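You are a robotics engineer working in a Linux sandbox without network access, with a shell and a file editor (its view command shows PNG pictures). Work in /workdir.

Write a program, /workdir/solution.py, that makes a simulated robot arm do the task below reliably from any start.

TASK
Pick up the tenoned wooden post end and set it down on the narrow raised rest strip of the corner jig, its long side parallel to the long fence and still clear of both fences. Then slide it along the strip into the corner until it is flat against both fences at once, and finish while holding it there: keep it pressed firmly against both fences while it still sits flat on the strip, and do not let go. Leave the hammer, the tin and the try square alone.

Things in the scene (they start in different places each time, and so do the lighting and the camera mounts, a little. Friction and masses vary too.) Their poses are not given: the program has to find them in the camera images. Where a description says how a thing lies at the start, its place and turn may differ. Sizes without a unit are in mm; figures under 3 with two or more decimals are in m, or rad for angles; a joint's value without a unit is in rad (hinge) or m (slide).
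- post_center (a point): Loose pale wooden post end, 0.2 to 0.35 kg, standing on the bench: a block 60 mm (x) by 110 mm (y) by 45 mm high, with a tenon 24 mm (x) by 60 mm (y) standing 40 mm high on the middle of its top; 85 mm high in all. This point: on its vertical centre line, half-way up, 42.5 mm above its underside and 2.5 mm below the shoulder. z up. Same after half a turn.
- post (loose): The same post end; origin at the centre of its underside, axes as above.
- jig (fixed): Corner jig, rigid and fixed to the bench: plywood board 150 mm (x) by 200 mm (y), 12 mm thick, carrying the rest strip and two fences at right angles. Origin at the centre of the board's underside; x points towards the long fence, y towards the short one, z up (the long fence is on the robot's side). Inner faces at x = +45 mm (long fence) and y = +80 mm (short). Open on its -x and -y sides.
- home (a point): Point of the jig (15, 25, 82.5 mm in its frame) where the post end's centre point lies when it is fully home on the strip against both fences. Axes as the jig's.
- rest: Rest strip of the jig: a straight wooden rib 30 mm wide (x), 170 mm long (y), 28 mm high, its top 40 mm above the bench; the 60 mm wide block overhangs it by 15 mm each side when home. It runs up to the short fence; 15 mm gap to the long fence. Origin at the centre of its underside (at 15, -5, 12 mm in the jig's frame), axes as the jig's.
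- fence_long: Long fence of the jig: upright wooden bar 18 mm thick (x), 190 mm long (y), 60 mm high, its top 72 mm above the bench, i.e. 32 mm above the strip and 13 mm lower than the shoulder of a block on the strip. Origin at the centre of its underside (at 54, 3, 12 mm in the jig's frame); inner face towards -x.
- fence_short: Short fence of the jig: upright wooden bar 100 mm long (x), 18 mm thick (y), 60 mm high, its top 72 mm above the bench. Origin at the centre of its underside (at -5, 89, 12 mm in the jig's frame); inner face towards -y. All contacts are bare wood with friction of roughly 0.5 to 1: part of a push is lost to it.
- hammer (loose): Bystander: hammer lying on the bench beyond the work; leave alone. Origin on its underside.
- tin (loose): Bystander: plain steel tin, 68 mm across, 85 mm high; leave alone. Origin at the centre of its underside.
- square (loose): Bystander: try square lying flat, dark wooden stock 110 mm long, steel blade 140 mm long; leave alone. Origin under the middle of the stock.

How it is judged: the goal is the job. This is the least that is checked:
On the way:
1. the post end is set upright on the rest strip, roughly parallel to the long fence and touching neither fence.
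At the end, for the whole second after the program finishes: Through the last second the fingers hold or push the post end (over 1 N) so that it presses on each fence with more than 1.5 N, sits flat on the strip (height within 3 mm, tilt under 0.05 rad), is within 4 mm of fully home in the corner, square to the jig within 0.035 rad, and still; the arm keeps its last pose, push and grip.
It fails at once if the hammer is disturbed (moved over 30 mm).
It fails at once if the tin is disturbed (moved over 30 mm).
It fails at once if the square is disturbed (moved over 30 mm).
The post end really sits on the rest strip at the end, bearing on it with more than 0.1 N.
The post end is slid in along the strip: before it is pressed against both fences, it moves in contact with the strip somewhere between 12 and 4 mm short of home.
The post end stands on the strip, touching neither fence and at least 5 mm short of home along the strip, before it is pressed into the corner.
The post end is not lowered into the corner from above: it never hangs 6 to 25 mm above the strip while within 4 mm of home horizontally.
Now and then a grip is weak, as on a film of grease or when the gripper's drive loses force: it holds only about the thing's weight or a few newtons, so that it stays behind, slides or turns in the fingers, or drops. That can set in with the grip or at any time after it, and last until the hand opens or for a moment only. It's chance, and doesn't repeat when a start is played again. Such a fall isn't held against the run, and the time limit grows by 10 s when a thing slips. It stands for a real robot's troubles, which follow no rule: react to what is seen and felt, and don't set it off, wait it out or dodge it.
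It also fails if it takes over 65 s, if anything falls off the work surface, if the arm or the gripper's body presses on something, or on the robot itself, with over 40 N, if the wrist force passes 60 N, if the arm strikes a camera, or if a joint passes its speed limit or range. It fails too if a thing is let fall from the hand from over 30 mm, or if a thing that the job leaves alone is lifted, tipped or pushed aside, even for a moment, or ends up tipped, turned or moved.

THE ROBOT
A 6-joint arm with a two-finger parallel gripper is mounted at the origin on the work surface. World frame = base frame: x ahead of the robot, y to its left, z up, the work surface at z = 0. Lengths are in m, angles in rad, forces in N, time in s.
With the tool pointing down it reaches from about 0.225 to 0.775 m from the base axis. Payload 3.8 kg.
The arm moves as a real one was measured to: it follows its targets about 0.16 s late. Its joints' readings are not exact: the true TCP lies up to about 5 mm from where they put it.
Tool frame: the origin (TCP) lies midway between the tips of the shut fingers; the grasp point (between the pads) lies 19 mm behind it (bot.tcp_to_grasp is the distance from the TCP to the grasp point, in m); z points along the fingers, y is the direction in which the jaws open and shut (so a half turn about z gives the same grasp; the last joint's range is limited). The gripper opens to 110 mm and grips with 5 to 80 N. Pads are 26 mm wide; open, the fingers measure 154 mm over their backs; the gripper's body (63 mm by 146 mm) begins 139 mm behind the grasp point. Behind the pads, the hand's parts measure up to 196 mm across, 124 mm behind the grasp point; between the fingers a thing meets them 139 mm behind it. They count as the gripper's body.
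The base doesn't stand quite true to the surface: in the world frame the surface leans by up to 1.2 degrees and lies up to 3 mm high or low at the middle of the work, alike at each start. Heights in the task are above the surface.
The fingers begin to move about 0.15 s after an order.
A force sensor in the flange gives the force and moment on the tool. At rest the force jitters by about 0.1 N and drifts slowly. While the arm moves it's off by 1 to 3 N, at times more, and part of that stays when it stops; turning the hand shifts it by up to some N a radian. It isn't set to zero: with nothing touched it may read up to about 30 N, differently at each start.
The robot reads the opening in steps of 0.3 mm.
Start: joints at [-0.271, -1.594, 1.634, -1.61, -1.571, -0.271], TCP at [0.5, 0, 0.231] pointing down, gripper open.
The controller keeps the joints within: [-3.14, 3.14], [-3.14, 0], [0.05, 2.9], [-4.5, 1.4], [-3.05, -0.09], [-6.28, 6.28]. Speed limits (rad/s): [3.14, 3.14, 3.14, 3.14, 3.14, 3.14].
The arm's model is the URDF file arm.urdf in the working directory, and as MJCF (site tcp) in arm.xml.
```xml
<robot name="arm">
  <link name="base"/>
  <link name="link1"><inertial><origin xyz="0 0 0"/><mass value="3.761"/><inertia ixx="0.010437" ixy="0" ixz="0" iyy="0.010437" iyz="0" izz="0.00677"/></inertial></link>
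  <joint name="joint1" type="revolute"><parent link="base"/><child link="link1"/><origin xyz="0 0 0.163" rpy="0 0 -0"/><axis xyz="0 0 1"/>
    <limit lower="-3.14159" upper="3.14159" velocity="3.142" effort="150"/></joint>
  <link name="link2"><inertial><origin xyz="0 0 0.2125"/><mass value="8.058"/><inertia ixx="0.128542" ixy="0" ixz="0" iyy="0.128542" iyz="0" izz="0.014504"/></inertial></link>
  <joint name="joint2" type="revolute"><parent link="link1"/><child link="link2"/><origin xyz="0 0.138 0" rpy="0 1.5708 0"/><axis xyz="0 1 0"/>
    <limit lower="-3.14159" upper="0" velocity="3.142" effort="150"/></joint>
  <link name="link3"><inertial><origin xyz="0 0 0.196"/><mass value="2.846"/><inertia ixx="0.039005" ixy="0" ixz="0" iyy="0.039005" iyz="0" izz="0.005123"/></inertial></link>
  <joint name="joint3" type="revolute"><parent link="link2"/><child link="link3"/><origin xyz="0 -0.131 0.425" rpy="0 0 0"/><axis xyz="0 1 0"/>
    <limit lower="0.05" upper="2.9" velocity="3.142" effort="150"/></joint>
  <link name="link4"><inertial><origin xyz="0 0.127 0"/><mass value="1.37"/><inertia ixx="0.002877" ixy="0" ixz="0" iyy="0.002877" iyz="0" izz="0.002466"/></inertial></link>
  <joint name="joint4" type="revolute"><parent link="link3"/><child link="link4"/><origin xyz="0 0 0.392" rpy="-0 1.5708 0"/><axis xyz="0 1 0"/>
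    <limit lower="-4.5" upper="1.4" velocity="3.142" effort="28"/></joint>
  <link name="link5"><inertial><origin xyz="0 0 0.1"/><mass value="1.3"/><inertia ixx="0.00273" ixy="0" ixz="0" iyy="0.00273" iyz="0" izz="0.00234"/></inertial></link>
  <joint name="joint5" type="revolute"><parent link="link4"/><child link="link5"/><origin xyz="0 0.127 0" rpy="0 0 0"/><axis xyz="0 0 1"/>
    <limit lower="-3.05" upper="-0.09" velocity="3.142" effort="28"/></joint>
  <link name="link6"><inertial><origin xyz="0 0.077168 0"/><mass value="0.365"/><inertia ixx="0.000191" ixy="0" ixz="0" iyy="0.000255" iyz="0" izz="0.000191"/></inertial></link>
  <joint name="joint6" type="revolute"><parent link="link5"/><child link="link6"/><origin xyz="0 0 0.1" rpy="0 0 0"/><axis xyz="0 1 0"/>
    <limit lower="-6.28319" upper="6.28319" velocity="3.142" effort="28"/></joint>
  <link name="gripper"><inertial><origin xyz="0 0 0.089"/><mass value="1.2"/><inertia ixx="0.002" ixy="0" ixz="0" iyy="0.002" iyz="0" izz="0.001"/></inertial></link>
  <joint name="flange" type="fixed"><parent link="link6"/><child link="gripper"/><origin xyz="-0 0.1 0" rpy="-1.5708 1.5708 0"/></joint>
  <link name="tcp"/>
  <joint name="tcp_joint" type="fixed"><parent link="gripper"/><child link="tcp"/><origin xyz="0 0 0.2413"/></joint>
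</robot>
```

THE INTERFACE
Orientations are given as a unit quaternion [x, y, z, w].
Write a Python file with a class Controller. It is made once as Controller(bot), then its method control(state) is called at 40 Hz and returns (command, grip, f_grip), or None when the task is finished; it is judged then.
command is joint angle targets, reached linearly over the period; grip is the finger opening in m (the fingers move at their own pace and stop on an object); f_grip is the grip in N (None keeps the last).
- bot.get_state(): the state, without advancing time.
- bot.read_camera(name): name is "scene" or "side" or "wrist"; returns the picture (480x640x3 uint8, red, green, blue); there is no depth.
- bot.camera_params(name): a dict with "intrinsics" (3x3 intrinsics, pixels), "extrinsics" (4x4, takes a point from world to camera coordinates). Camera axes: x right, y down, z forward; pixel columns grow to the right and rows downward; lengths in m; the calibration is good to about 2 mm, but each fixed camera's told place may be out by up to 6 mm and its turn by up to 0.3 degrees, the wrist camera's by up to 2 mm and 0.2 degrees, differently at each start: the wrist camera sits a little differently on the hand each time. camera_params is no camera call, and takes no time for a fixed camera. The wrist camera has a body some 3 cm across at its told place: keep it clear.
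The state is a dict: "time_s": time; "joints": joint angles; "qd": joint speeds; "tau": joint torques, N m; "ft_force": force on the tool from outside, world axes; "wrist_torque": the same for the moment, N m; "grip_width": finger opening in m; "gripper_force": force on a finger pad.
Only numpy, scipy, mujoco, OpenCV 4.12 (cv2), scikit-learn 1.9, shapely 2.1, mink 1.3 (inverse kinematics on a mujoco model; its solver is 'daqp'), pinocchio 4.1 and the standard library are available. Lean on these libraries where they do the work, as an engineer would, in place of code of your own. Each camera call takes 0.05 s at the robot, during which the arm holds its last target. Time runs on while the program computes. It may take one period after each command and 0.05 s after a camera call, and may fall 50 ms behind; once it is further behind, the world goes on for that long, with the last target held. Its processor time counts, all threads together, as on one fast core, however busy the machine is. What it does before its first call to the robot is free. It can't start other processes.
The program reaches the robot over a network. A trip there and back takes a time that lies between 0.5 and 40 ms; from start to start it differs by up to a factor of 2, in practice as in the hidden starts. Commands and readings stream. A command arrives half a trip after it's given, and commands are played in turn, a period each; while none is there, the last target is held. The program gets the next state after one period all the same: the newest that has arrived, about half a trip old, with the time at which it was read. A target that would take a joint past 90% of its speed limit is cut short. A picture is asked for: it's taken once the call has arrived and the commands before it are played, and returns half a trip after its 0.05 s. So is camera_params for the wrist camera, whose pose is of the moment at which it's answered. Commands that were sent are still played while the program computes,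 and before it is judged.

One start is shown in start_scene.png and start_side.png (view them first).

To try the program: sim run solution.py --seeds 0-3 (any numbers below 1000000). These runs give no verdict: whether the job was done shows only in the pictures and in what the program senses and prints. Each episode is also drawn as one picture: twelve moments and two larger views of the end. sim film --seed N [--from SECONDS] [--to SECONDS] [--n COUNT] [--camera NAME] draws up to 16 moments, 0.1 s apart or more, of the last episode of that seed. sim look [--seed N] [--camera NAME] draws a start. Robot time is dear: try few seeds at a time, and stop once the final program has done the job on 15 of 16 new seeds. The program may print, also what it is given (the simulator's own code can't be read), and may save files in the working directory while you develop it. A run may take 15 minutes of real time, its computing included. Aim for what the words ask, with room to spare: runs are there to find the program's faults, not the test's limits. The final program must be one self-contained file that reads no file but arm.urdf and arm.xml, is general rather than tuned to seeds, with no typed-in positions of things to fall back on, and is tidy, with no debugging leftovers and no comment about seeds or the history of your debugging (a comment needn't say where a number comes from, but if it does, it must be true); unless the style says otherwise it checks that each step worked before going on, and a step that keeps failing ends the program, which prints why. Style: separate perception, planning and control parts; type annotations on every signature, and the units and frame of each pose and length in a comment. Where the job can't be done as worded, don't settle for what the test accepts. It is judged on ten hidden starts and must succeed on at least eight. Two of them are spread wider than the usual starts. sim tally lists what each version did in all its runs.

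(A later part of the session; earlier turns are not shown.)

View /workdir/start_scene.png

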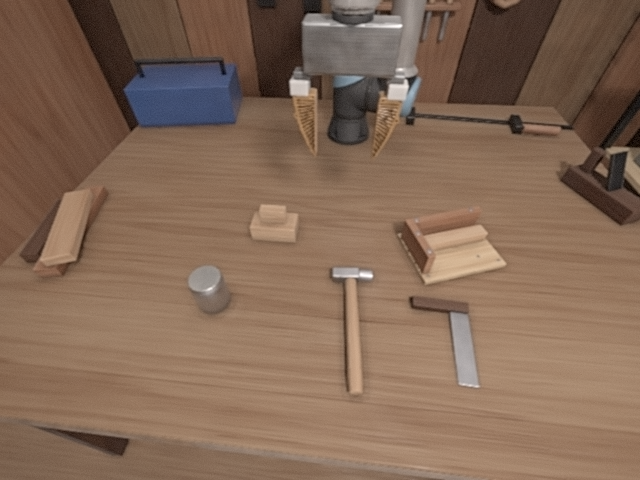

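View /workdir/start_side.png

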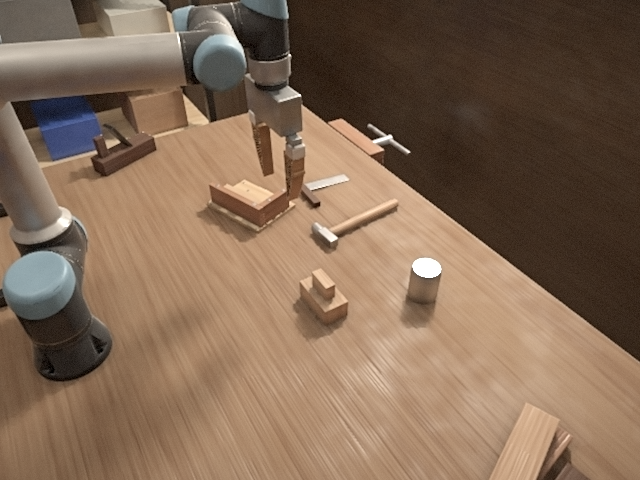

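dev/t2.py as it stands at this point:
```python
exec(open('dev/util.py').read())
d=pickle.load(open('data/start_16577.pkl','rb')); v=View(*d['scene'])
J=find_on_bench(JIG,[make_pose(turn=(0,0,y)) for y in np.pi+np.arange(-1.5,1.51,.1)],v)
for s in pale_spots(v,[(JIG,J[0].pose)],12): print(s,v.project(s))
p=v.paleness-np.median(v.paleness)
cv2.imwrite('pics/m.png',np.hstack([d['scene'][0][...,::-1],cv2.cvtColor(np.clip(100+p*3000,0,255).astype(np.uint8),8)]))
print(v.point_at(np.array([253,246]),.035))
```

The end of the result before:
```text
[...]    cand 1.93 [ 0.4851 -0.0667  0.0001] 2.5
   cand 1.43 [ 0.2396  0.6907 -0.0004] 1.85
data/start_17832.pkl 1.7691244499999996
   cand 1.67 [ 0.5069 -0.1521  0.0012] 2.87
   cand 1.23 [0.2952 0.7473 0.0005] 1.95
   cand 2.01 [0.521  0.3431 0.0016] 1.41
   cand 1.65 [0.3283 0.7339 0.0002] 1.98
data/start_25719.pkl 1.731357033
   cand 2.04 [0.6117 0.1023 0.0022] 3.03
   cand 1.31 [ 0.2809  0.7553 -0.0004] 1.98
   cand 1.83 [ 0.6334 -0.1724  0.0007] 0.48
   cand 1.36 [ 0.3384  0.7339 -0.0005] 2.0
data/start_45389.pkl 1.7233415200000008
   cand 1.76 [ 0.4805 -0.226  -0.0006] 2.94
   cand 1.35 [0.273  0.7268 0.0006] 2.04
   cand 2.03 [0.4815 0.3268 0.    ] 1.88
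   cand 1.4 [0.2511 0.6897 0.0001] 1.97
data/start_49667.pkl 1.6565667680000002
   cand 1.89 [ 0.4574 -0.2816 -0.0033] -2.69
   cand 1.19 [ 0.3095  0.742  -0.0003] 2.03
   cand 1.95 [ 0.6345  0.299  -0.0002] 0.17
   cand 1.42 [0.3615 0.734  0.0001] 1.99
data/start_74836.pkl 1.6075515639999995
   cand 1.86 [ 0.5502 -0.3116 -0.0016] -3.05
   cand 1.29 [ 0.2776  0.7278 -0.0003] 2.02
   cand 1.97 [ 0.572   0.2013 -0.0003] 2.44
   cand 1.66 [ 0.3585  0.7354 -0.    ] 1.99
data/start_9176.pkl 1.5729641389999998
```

```bash
cd /workdir; cat > dev/p3_arm.py <<'E'

PERIOD = 0.025  # s


def hand_shape(opening: float) -> Shape:
    """Boxes around the gripper (tool frame) with its fingers `opening` (m) apart."""
    gap = 500 * opening - 1  # mm, from the middle to just inside a pad
    boxes = [(-34, -75, -245, 34, 75, -156)]
    for half_width, thickness, back, front in [(15, 14, -30, 2), (15, 23, -60, -30), (15, 32, -90, -60),
                                               (15, 42, -125, -90), (19, 46, -156, -125)]:
        boxes.append((-half_width, gap, back, half_width, gap + thickness, front))
        boxes.append((-half_width, -gap - thickness, back, half_width, -gap, front))
    return Shape(boxes, spacing=1.0)


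class Kinematics:
    """Forward and inverse kinematics of the TCP."""

    def __init__(self) -> None:
        model = mujoco.MjModel.from_xml_path("arm.xml")
        self.configuration = mink.Configuration(model)
        self.task = mink.FrameTask("tcp", "site", position_cost=1.0, orientation_cost=0.5)
        self.limits = [mink.ConfigurationLimit(model, min_distance_from_limits=0.03)]

    def forward(self, joints: Array) -> Array:
        """Tool pose (world) at the joint angles (rad)."""
        self.configuration.update(joints)
        return self.configuration.get_transform_frame_to_world("tcp", "site").as_matrix()

    def inverse(self, tool: Array, near: Array) -> Array:
        """Joint angles (rad) close to `near` (rad) that give the tool pose (world)."""
        self.configuration.update(near)
        self.task.set_target(mink.SE3.from_matrix(tool))
        for _ in range(20):
            if np.linalg.norm(self.task.compute_error(self.configuration)) < 1e-6:
                break
            step = mink.solve_ik(self.configuration, [self.task], 1.0, "daqp", damping=1e-5, limits=self.limits)
            self.configuration.integrate_inplace(step, 1.0)
        return self.configuration.q.copy()
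E
cat > dev/probe_tail.py <<'E'
import pickle
np.set_printoptions(precision=4,suppress=True,linewidth=200)
GR=np.array([[0,1,0,0],[1,0,0,0],[0,0,-1,0.050],[0,0,0,1.]])
class Controller:
    def __init__(s,bot):
        cv2.setNumThreads(1)
        s.k=Kinematics(); s.bot=bot; s.g=None; s.log=[]; s.views=[]; s.ph=''; s.open=.11; s.f=60
    def control(s,st):
        s.st=st
        if s.g is None:
            s.q=np.array(st['joints']); s.T=s.k.forward(s.q); s.g=s.run()
        s.log.append((s.ph,dict(st),s.T.copy(),s.k.forward(st['joints'])))
        r=next(s.g,None)
        if r is None: pickle.dump((s.log,s.views,s.J,s.P),open('data/probe.pkl','wb'))
        return r
    def cmd(s,T):
        s.T=T; s.q=s.k.inverse(T,s.q); return s.q,s.open,s.f
    def wait(s,t):
        for _ in range(int(t/PERIOD)): yield s.cmd(s.T)
    def move(s,G,v=.25,w=1.0):
        A=s.T; d=G[:3,3]-A[:3,3]; r=turn_of(relative(A,G))
        n=int((max(np.linalg.norm(d)/v,np.linalg.norm(r)/w)+.3)/PERIOD)
        for i in range(1,n+1):
            u=i/n; u=u**3*(10-15*u+6*u*u)
            yield s.cmd(shifted(A@make_pose(turn=r*u),d*u))
        yield from s.wait(.5)
    def view(s,n):
        im=s.bot.read_camera(n); p=s.bot.camera_params(n); T=s.k.forward(s.st['joints'])
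        a=(im,np.array(p['intrinsics']),np.array(p['extrinsics']))
        s.views.append((s.ph,n,a,T,s.st['grip_width']))
        if n=='wrist': c=relative(T,np.linalg.inv(a[2])); print('cam in tool',c[:3,3],turn_of(c))
        return View(*a,[(hand_shape(s.st['grip_width']),T)])
    def probe(s,d,v,F,mx):
        f0=s.st['ft_force'].copy()
        for i in range(int(mx/v/PERIOD)):
            if -(s.st['ft_force']-s.f0)@d>F: break
            yield s.cmd(shifted(s.T,d*v*PERIOD))
        yield from s.wait(1.5)
    def run(s):
        vs=[s.view(n) for n in ('scene','side')]; v=s.view('wrist')
        G=GR if relative(s.T,make_pose(v.eye))[0,3]>0 else GR@HALF_TURN
        J=find_on_bench(JIG,[make_pose(turn=(0,0,y)) for y in np.pi+np.arange(-1.5,1.51,.1)],*vs,[],4)[0]
        P=find_on_bench(POST,[make_pose(turn=(0,0,y)) for y in np.arange(0,np.pi,.15)],*vs,[(JIG,J)],10)[0]
        if P[:3,0]@J[:3,0]<0: P=P@HALF_TURN
        s.ph='jig'; V=[]
        for o in [(-.07,-.06,.08),(0.03,-.1,.08),(0,0.02,.08)]:
            yield from s.move(J@shifted(G,o)); V.append(s.view('wrist'))
        f=fit_edges(JIG,scan(JIG,[J],V[0],.02,.002)[0],V,FREE); J=f.pose; print(f)
        s.ph='post'; V=[]
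        for o in [(-.05,-.09,.08),(.05,-.09,.08),(0,0,.07)]:
            yield from s.move(P@shifted(G,o)); V.append(s.view('wrist'))
        f=fit_edges(POST,scan(POST,[P],V[0],.02,.002)[0],V,FREE); P=f.pose; print(f)
        s.J,s.P=J,P
        s.ph='down'; s.open=.07
        yield from s.move(P@G,.1); s.view('wrist')
        s.ph='close'; s.open=0
        yield from s.wait(1.5); s.view('wrist')
        s.ph='lift'
        yield from s.move(shifted(s.T,(0,0,.1)),.15); v=s.view('wrist')
        f=fit_edges(POST,s.T@np.linalg.inv(G),[v],FREE); print(f.support,relative(f.pose,s.T))
        s.ph='carry'
        yield from s.move(J@shifted(G,HOME+(-.007,-.03,.06))); s.view('wrist')
        s.ph='lower'
        yield from s.move(J@shifted(G,HOME+(-.007,-.03,.006)),.1); s.view('wrist')
        s.f0=s.st['ft_force'].copy()
        for s.ph,d,v,F,mx in [('z',-J[:3,2],.003,5,.012),('y0',J[:3,1],.01,15,.024),('x',J[:3,0],.002,12,.014),('y',J[:3,1],.002,18,.014)]:
            yield from s.probe(d,v,F,mx); s.view('wrist')
        s.view('scene'); s.view('side')
E
cat dev/p1_head.py dev/p2_perc.py dev/p3_arm.py dev/probe_tail.py > dev/probe.py; sim run dev/probe.py --seeds 1
```

```text
seed 1: ran (50.49 s, 2.23 s of it while the program computed)
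  peaks (forces smoothed over 0.04 s; joint_speed as a share of its limit): {'wrist_N': 4.31, 'joint_speed': 0.32}
  printed:
    cam in tool [-0.0843 -0.0206 -0.2204] [-0.2011  0.2006 -1.5607]
       cand 1.89 [ 0.4574 -0.2816 -0.0033] -2.69
       cand 1.19 [ 0.3095  0.742  -0.0003] 2.03
       cand 2.01 [ 0.6345  0.299  -0.0002] 0.17
       cand 1.42 [0.3615 0.734  0.0001] 1.99
    cam in tool [-0.0843 -0.0206 -0.2204] [-0.2011  0.2006 -1.5606]
    cam in tool [-0.0843 -0.0206 -0.2204] [-0.2011  0.2006 -1.5607]
    cam in tool [-0.0844 -0.0206 -0.2204] [-0.2011  0.2006 -1.5607]
    Fit(pose=array([[-0.8982,  0.4396,  0.002 ,  0.449 ],
           [-0.4396, -0.898 , -0.0211, -0.2791],
           [-0.0074, -0.0198,  0.9998, -0.0078],
           [ 0.    ,  0.    ,  0.    ,  1.    ]]), support=0.8043340444564819)
    cam in tool [-0.0843 -0.0206 -0.2204] [-0.2011  0.2006 -1.5607]
    cam in tool [-0.0843 -0.0206 -0.2204] [-0.2011  0.2006 -1.5607]
    cam in tool [-0.0843 -0.0206 -0.2204] [-0.2011  0.2006 -1.5607]
    Fit(pose=array([[-0.99  ,  0.1412, -0.0027,  0.6311],
           [-0.1411, -0.9898, -0.0196,  0.3028],
           [-0.0055, -0.0191,  0.9998, -0.0019],
           [ 0.    ,  0.    ,  0.    ,  1.    ]]), support=0.7951943278312683)
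    cam in tool [-0.0843 -0.0206 -0.2204] [-0.2011  0.2006 -1.5607]
    cam in tool [-0.0843 -0.0206 -0.2204] [-0.2011  0.2006 -1.5607]
    cam in tool [-0.0843 -0.0206 -0.2204] [-0.2011  0.2006 -1.5607]
    0.4018678069114685 [[ 0.0332 -0.9979  0.0548  0.0003]
     [-0.9994 -0.0324  0.0158 -0.0016]
     [-0.014  -0.0553 -0.9984  0.0416]
     [ 0.      0.      0.      1.    ]]
    cam in tool [-0.0843 -0.0206 -0.2204] [-0.2011  0.2006 -1.5607]
    cam in tool [-0.0843 -0.0206 -0.2204] [-0.2011  0.2006 -1.5607]
    cam in tool [-0.0843 -0.0206 -0.2204] [-0.2011  0.2006 -1.5607]
    cam in tool [-0.0843 -0.0206 -0.2204] [-0.2011  0.2006 -1.5607]
    cam in tool [-0.0843 -0.0206 -0.2204] [-0.2011  0.2006 -1.5607]
    cam in tool [-0.0843 -0.0206 -0.2204] [-0.2011  0.2006 -1.5607]
seed 1 drawn, picture: /workdir/pics/film_8_1.png
1 run
```

View /workdir/pics/film_8_1.png

```bash
cd /workdir; cat > dev/t3.py <<'E'
exec(open('dev/util.py').read()); exec(open('dev/p3_arm.py').read())
log,views,J,P=pickle.load(open('data/probe.pkl','rb'))
ims=[]
for ph,n,a,T,w in views[3:15]:
    v=View(*a,[(hand_shape(w),T)]); print(ph,w)
    ims.append(draw(a[0],v,[(JIG,J),(POST,P)],None,1))
cv2.imwrite('pics/m.png',np.vstack([np.hstack(ims[i:i+3]) for i in (0,3,6,9)]))
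E
python3 dev/t3.py; python3 -c "import matplotlib"
```

View /workdir/pics/m.png

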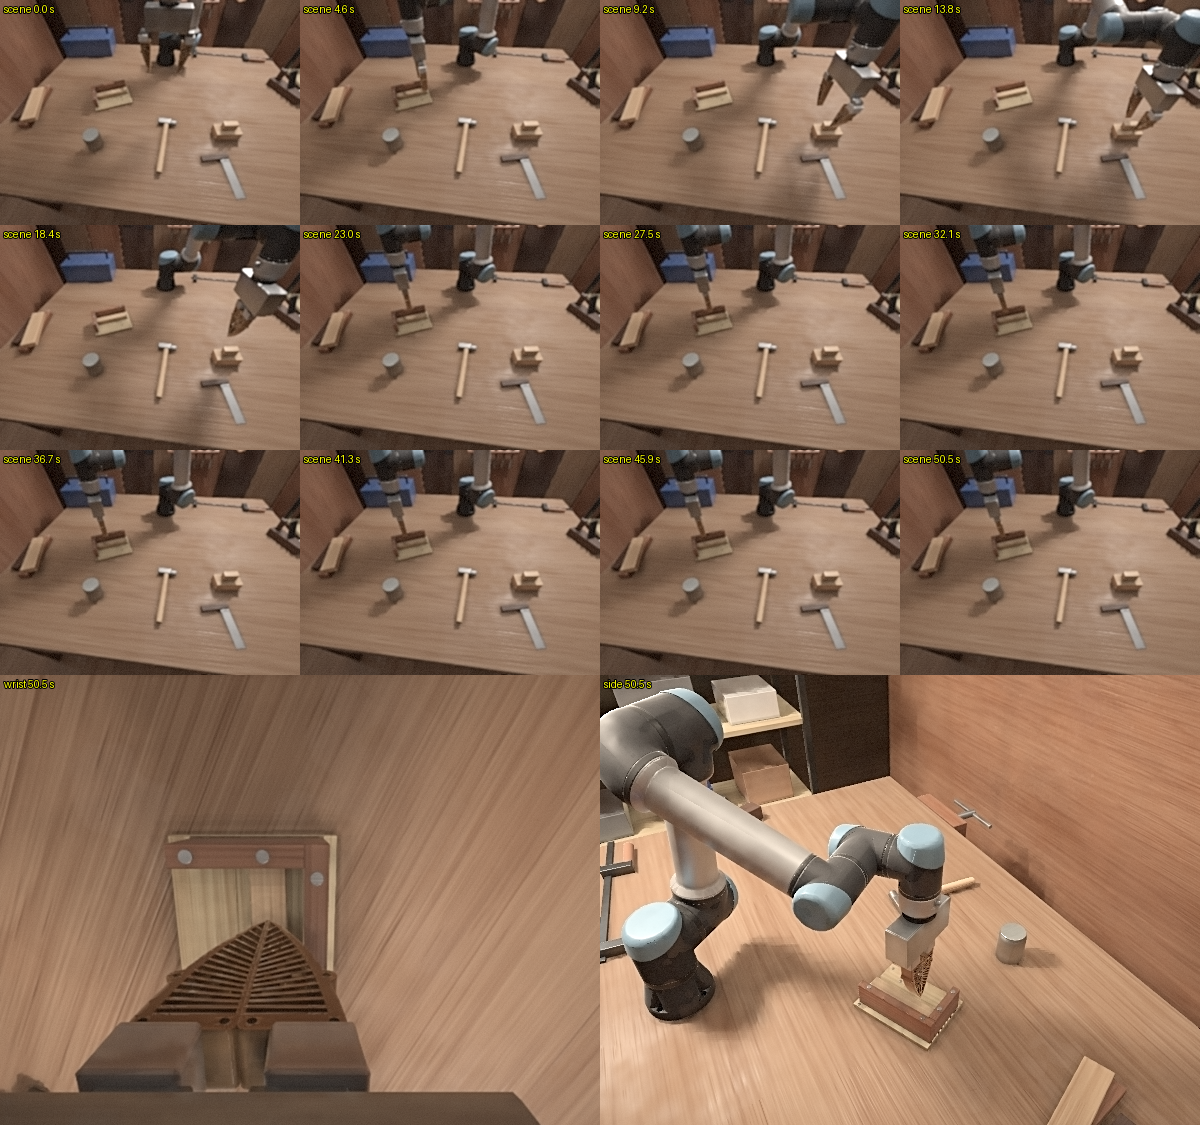

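```text
jig 0.109938
jig 0.109938
jig 0.109938
post 0.109938
post 0.109938
post 0.109938
down 0.070029
close 0.023343
lift 0.000502
carry 0.000502
lower 0.000502
z 0.000502
Traceback (most recent call last):
  File "<string>", line 1, in <module>
    import matplotlib
ModuleNotFoundError: No module named 'matplotlib'
```

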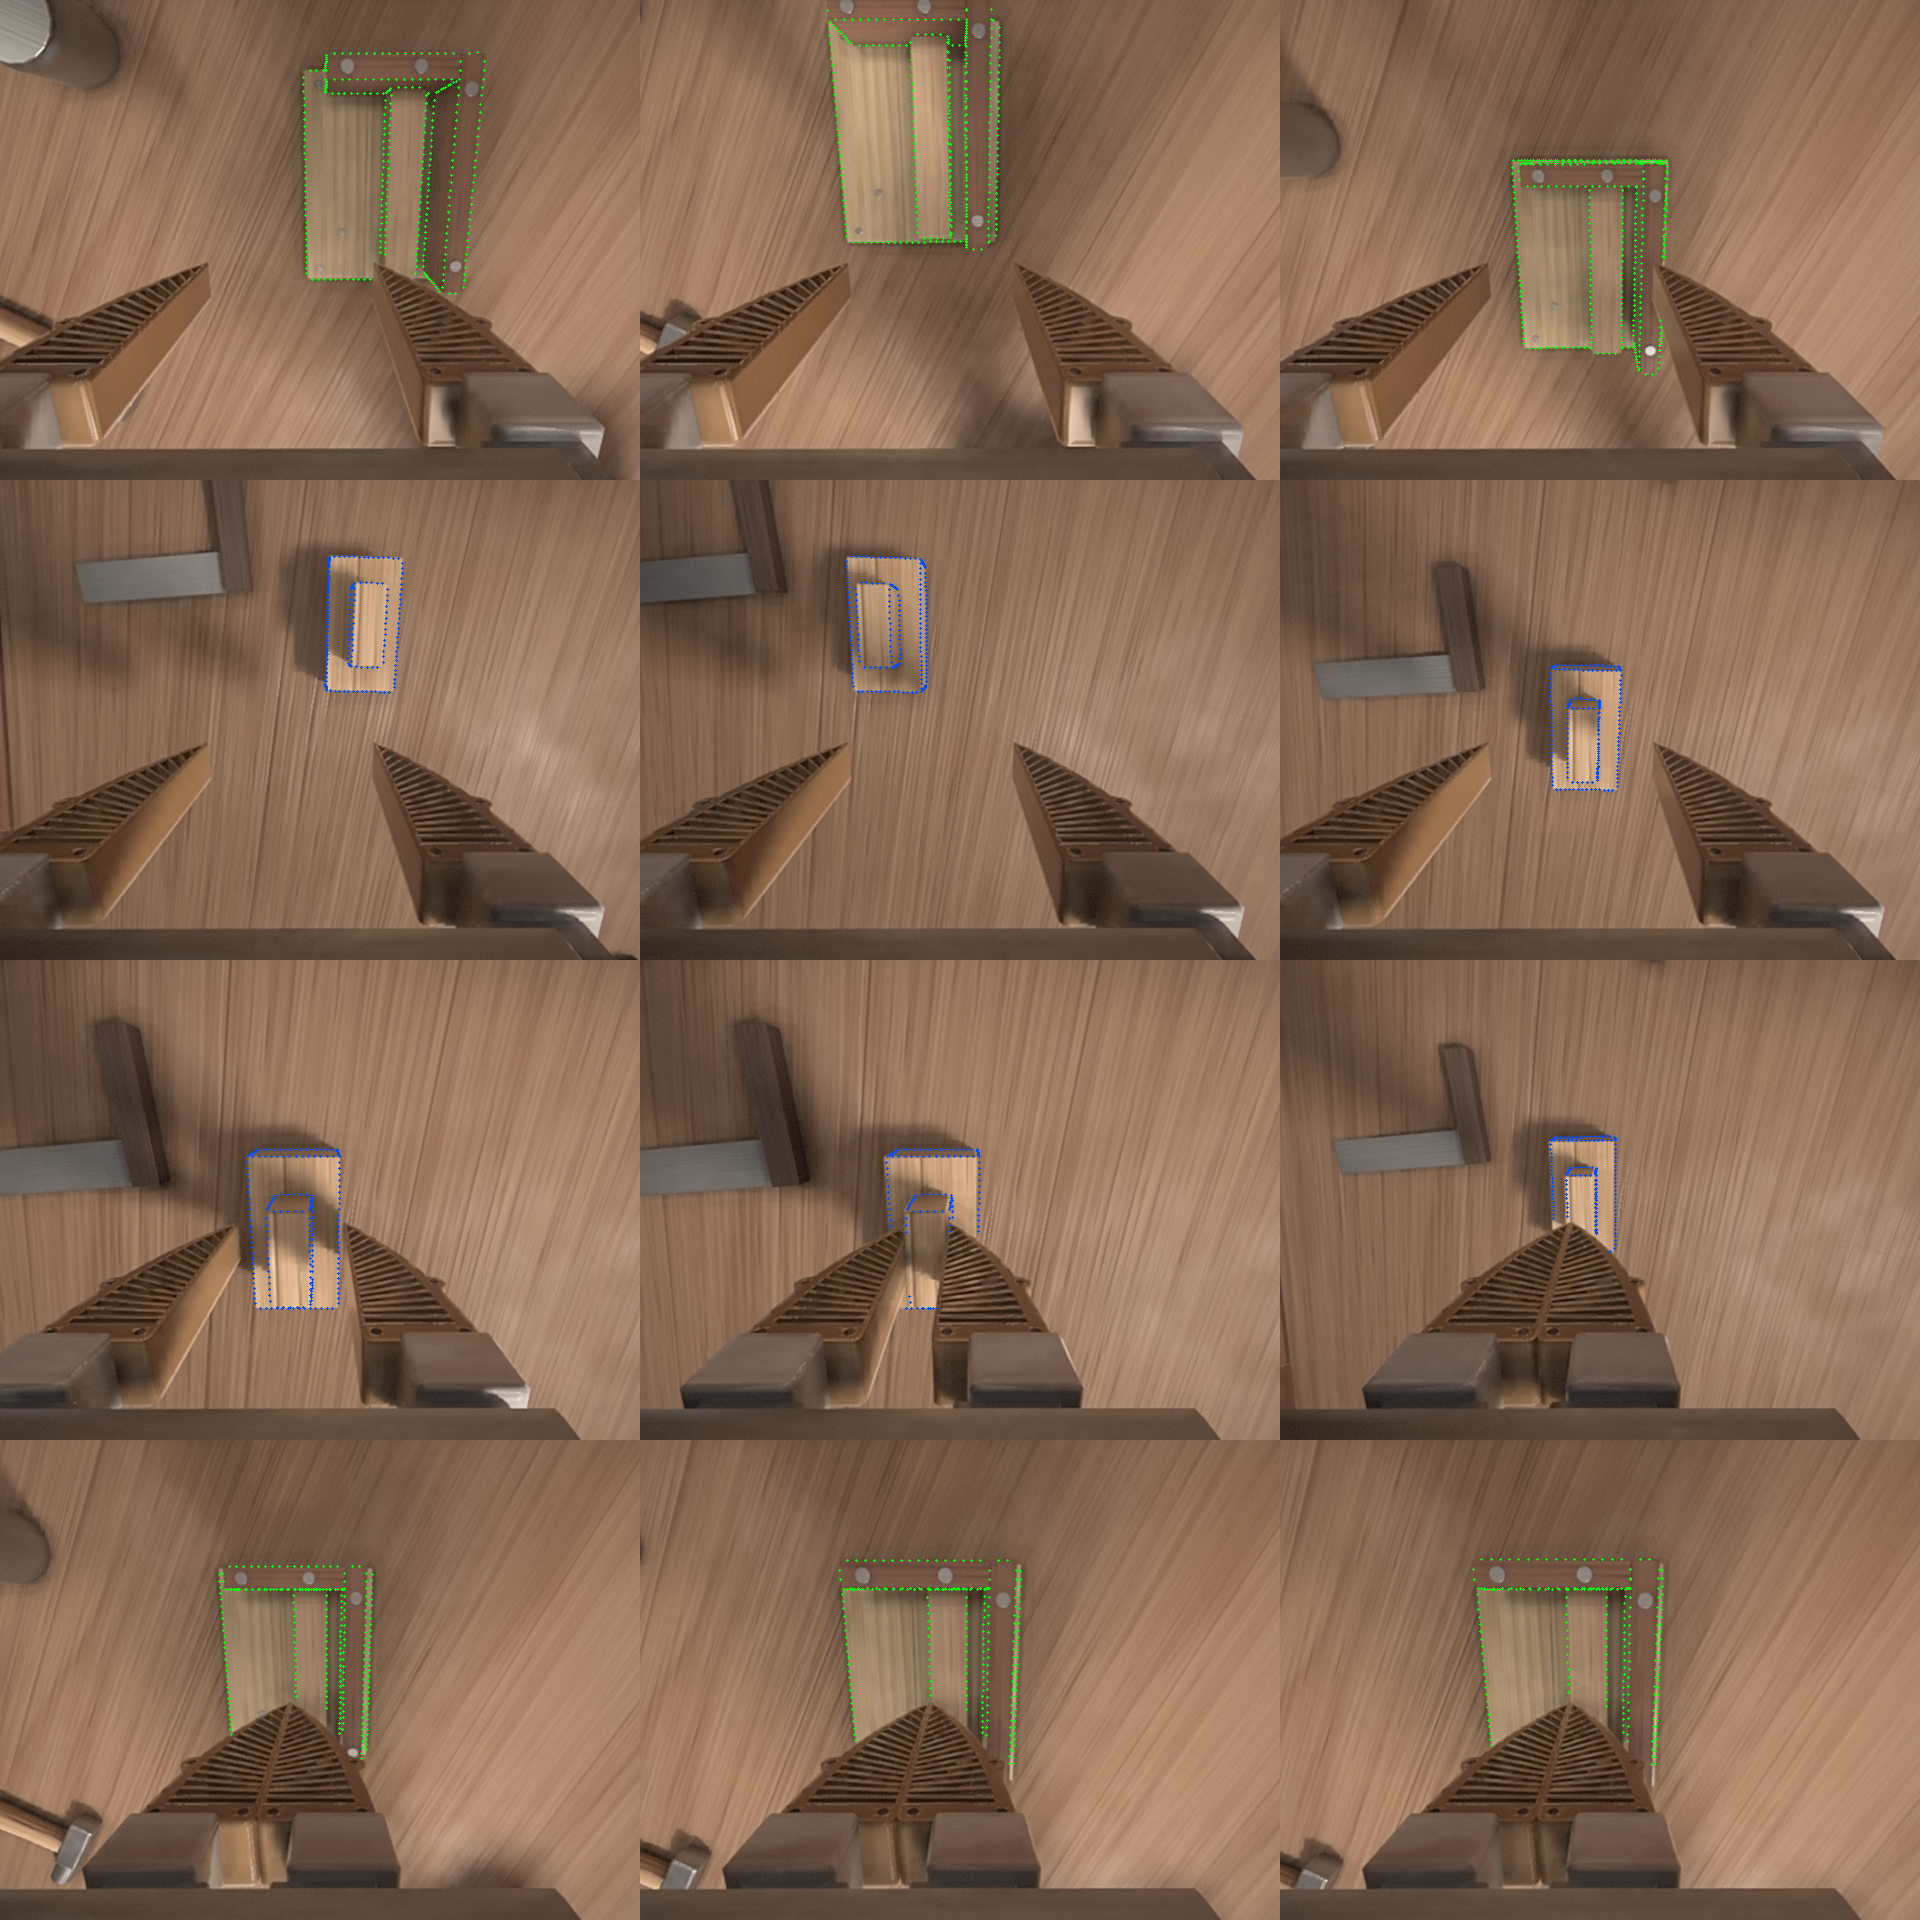

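```bash
cd /workdir; cat > dev/plot.py <<'E'
def plot(log,J,t0=0,t1=99,out='pics/p.png',zero=None):
    L=[l for l in log if t0<=l[1]['time_s']<=t1]; t=np.array([l[1]['time_s'] for l in L]); R=J[:3,:3]
    F=np.array([l[1]['ft_force'] for l in L])@R; M=np.array([l[1]['wrist_torque'] for l in L])@R
    z=0 if zero is None else [l[0] for l in L].index(zero)
    pos=np.array([relative(J,l[3])[:3,3] for l in L]); cm=np.array([relative(J,l[2])[:3,3] for l in L])
    ps=[('F',F-F[z]),('M',M-M[z]),('pos-home mm',np.clip((pos-HOME-[0,0,.05])*1e3,-35,20)),('cmd-meas mm',np.clip((cm-pos)*1e3,-2,2)),('w,gf',np.array([[l[1]['grip_width']*1e3,l[1]['gripper_force']] for l in L])),('w',np.clip([[l[1]['grip_width']*1e3] for l in L],22,26))]
    W,H=1700,210; im=np.full((H*len(ps),W,3),255,np.uint8); X=60+(t-t[0])/(t[-1]-t[0])*(W-70)
    for k,(n,Y) in enumerate(ps):
        lo,hi=Y.min(),Y.max()+1e-6; f=lambda y:k*H+H-15-(y-lo)/(hi-lo)*(H-30)
        st=[s for s in (.01,.02,.05,.1,.2,.5,1,2,5,10,20,50) if (hi-lo)/s<9][0]
        for g in np.arange(np.ceil(lo/st)*st,hi,st):
            cv2.line(im,(60,int(f(g))),(W,int(f(g))),(220,)*3); cv2.putText(im,'%.2f'%g,(2,int(f(g))+4),0,.4,0)
        for j in range(Y.shape[1]): cv2.polylines(im,[np.c_[X,f(Y[:,j])].astype(np.int32)],False,[(0,0,255),(0,160,0),(255,0,0)][j])
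        cv2.putText(im,n,(70,k*H+28),0,.5,0)
    for i in range(len(L)):
        if i==0 or L[i][0]!=L[i-1][0]: cv2.line(im,(int(X[i]),0),(int(X[i]),9999),(150,)*3); cv2.putText(im,'%s %.1f'%(L[i][0],t[i]),(int(X[i]),12),0,.4,0)
    cv2.imwrite(out,im)
E
cat > dev/t4.py <<'E'
exec(open('dev/util.py').read()); exec(open('dev/plot.py').read())
log,views,J,P=pickle.load(open('data/probe.pkl','rb'))
plot(log,J,float(sys.argv[1]),zero='z')
E
python3 dev/t4.py 0; cp data/probe.pkl data/probe1.pkl
```

View /workdir/pics/p.png

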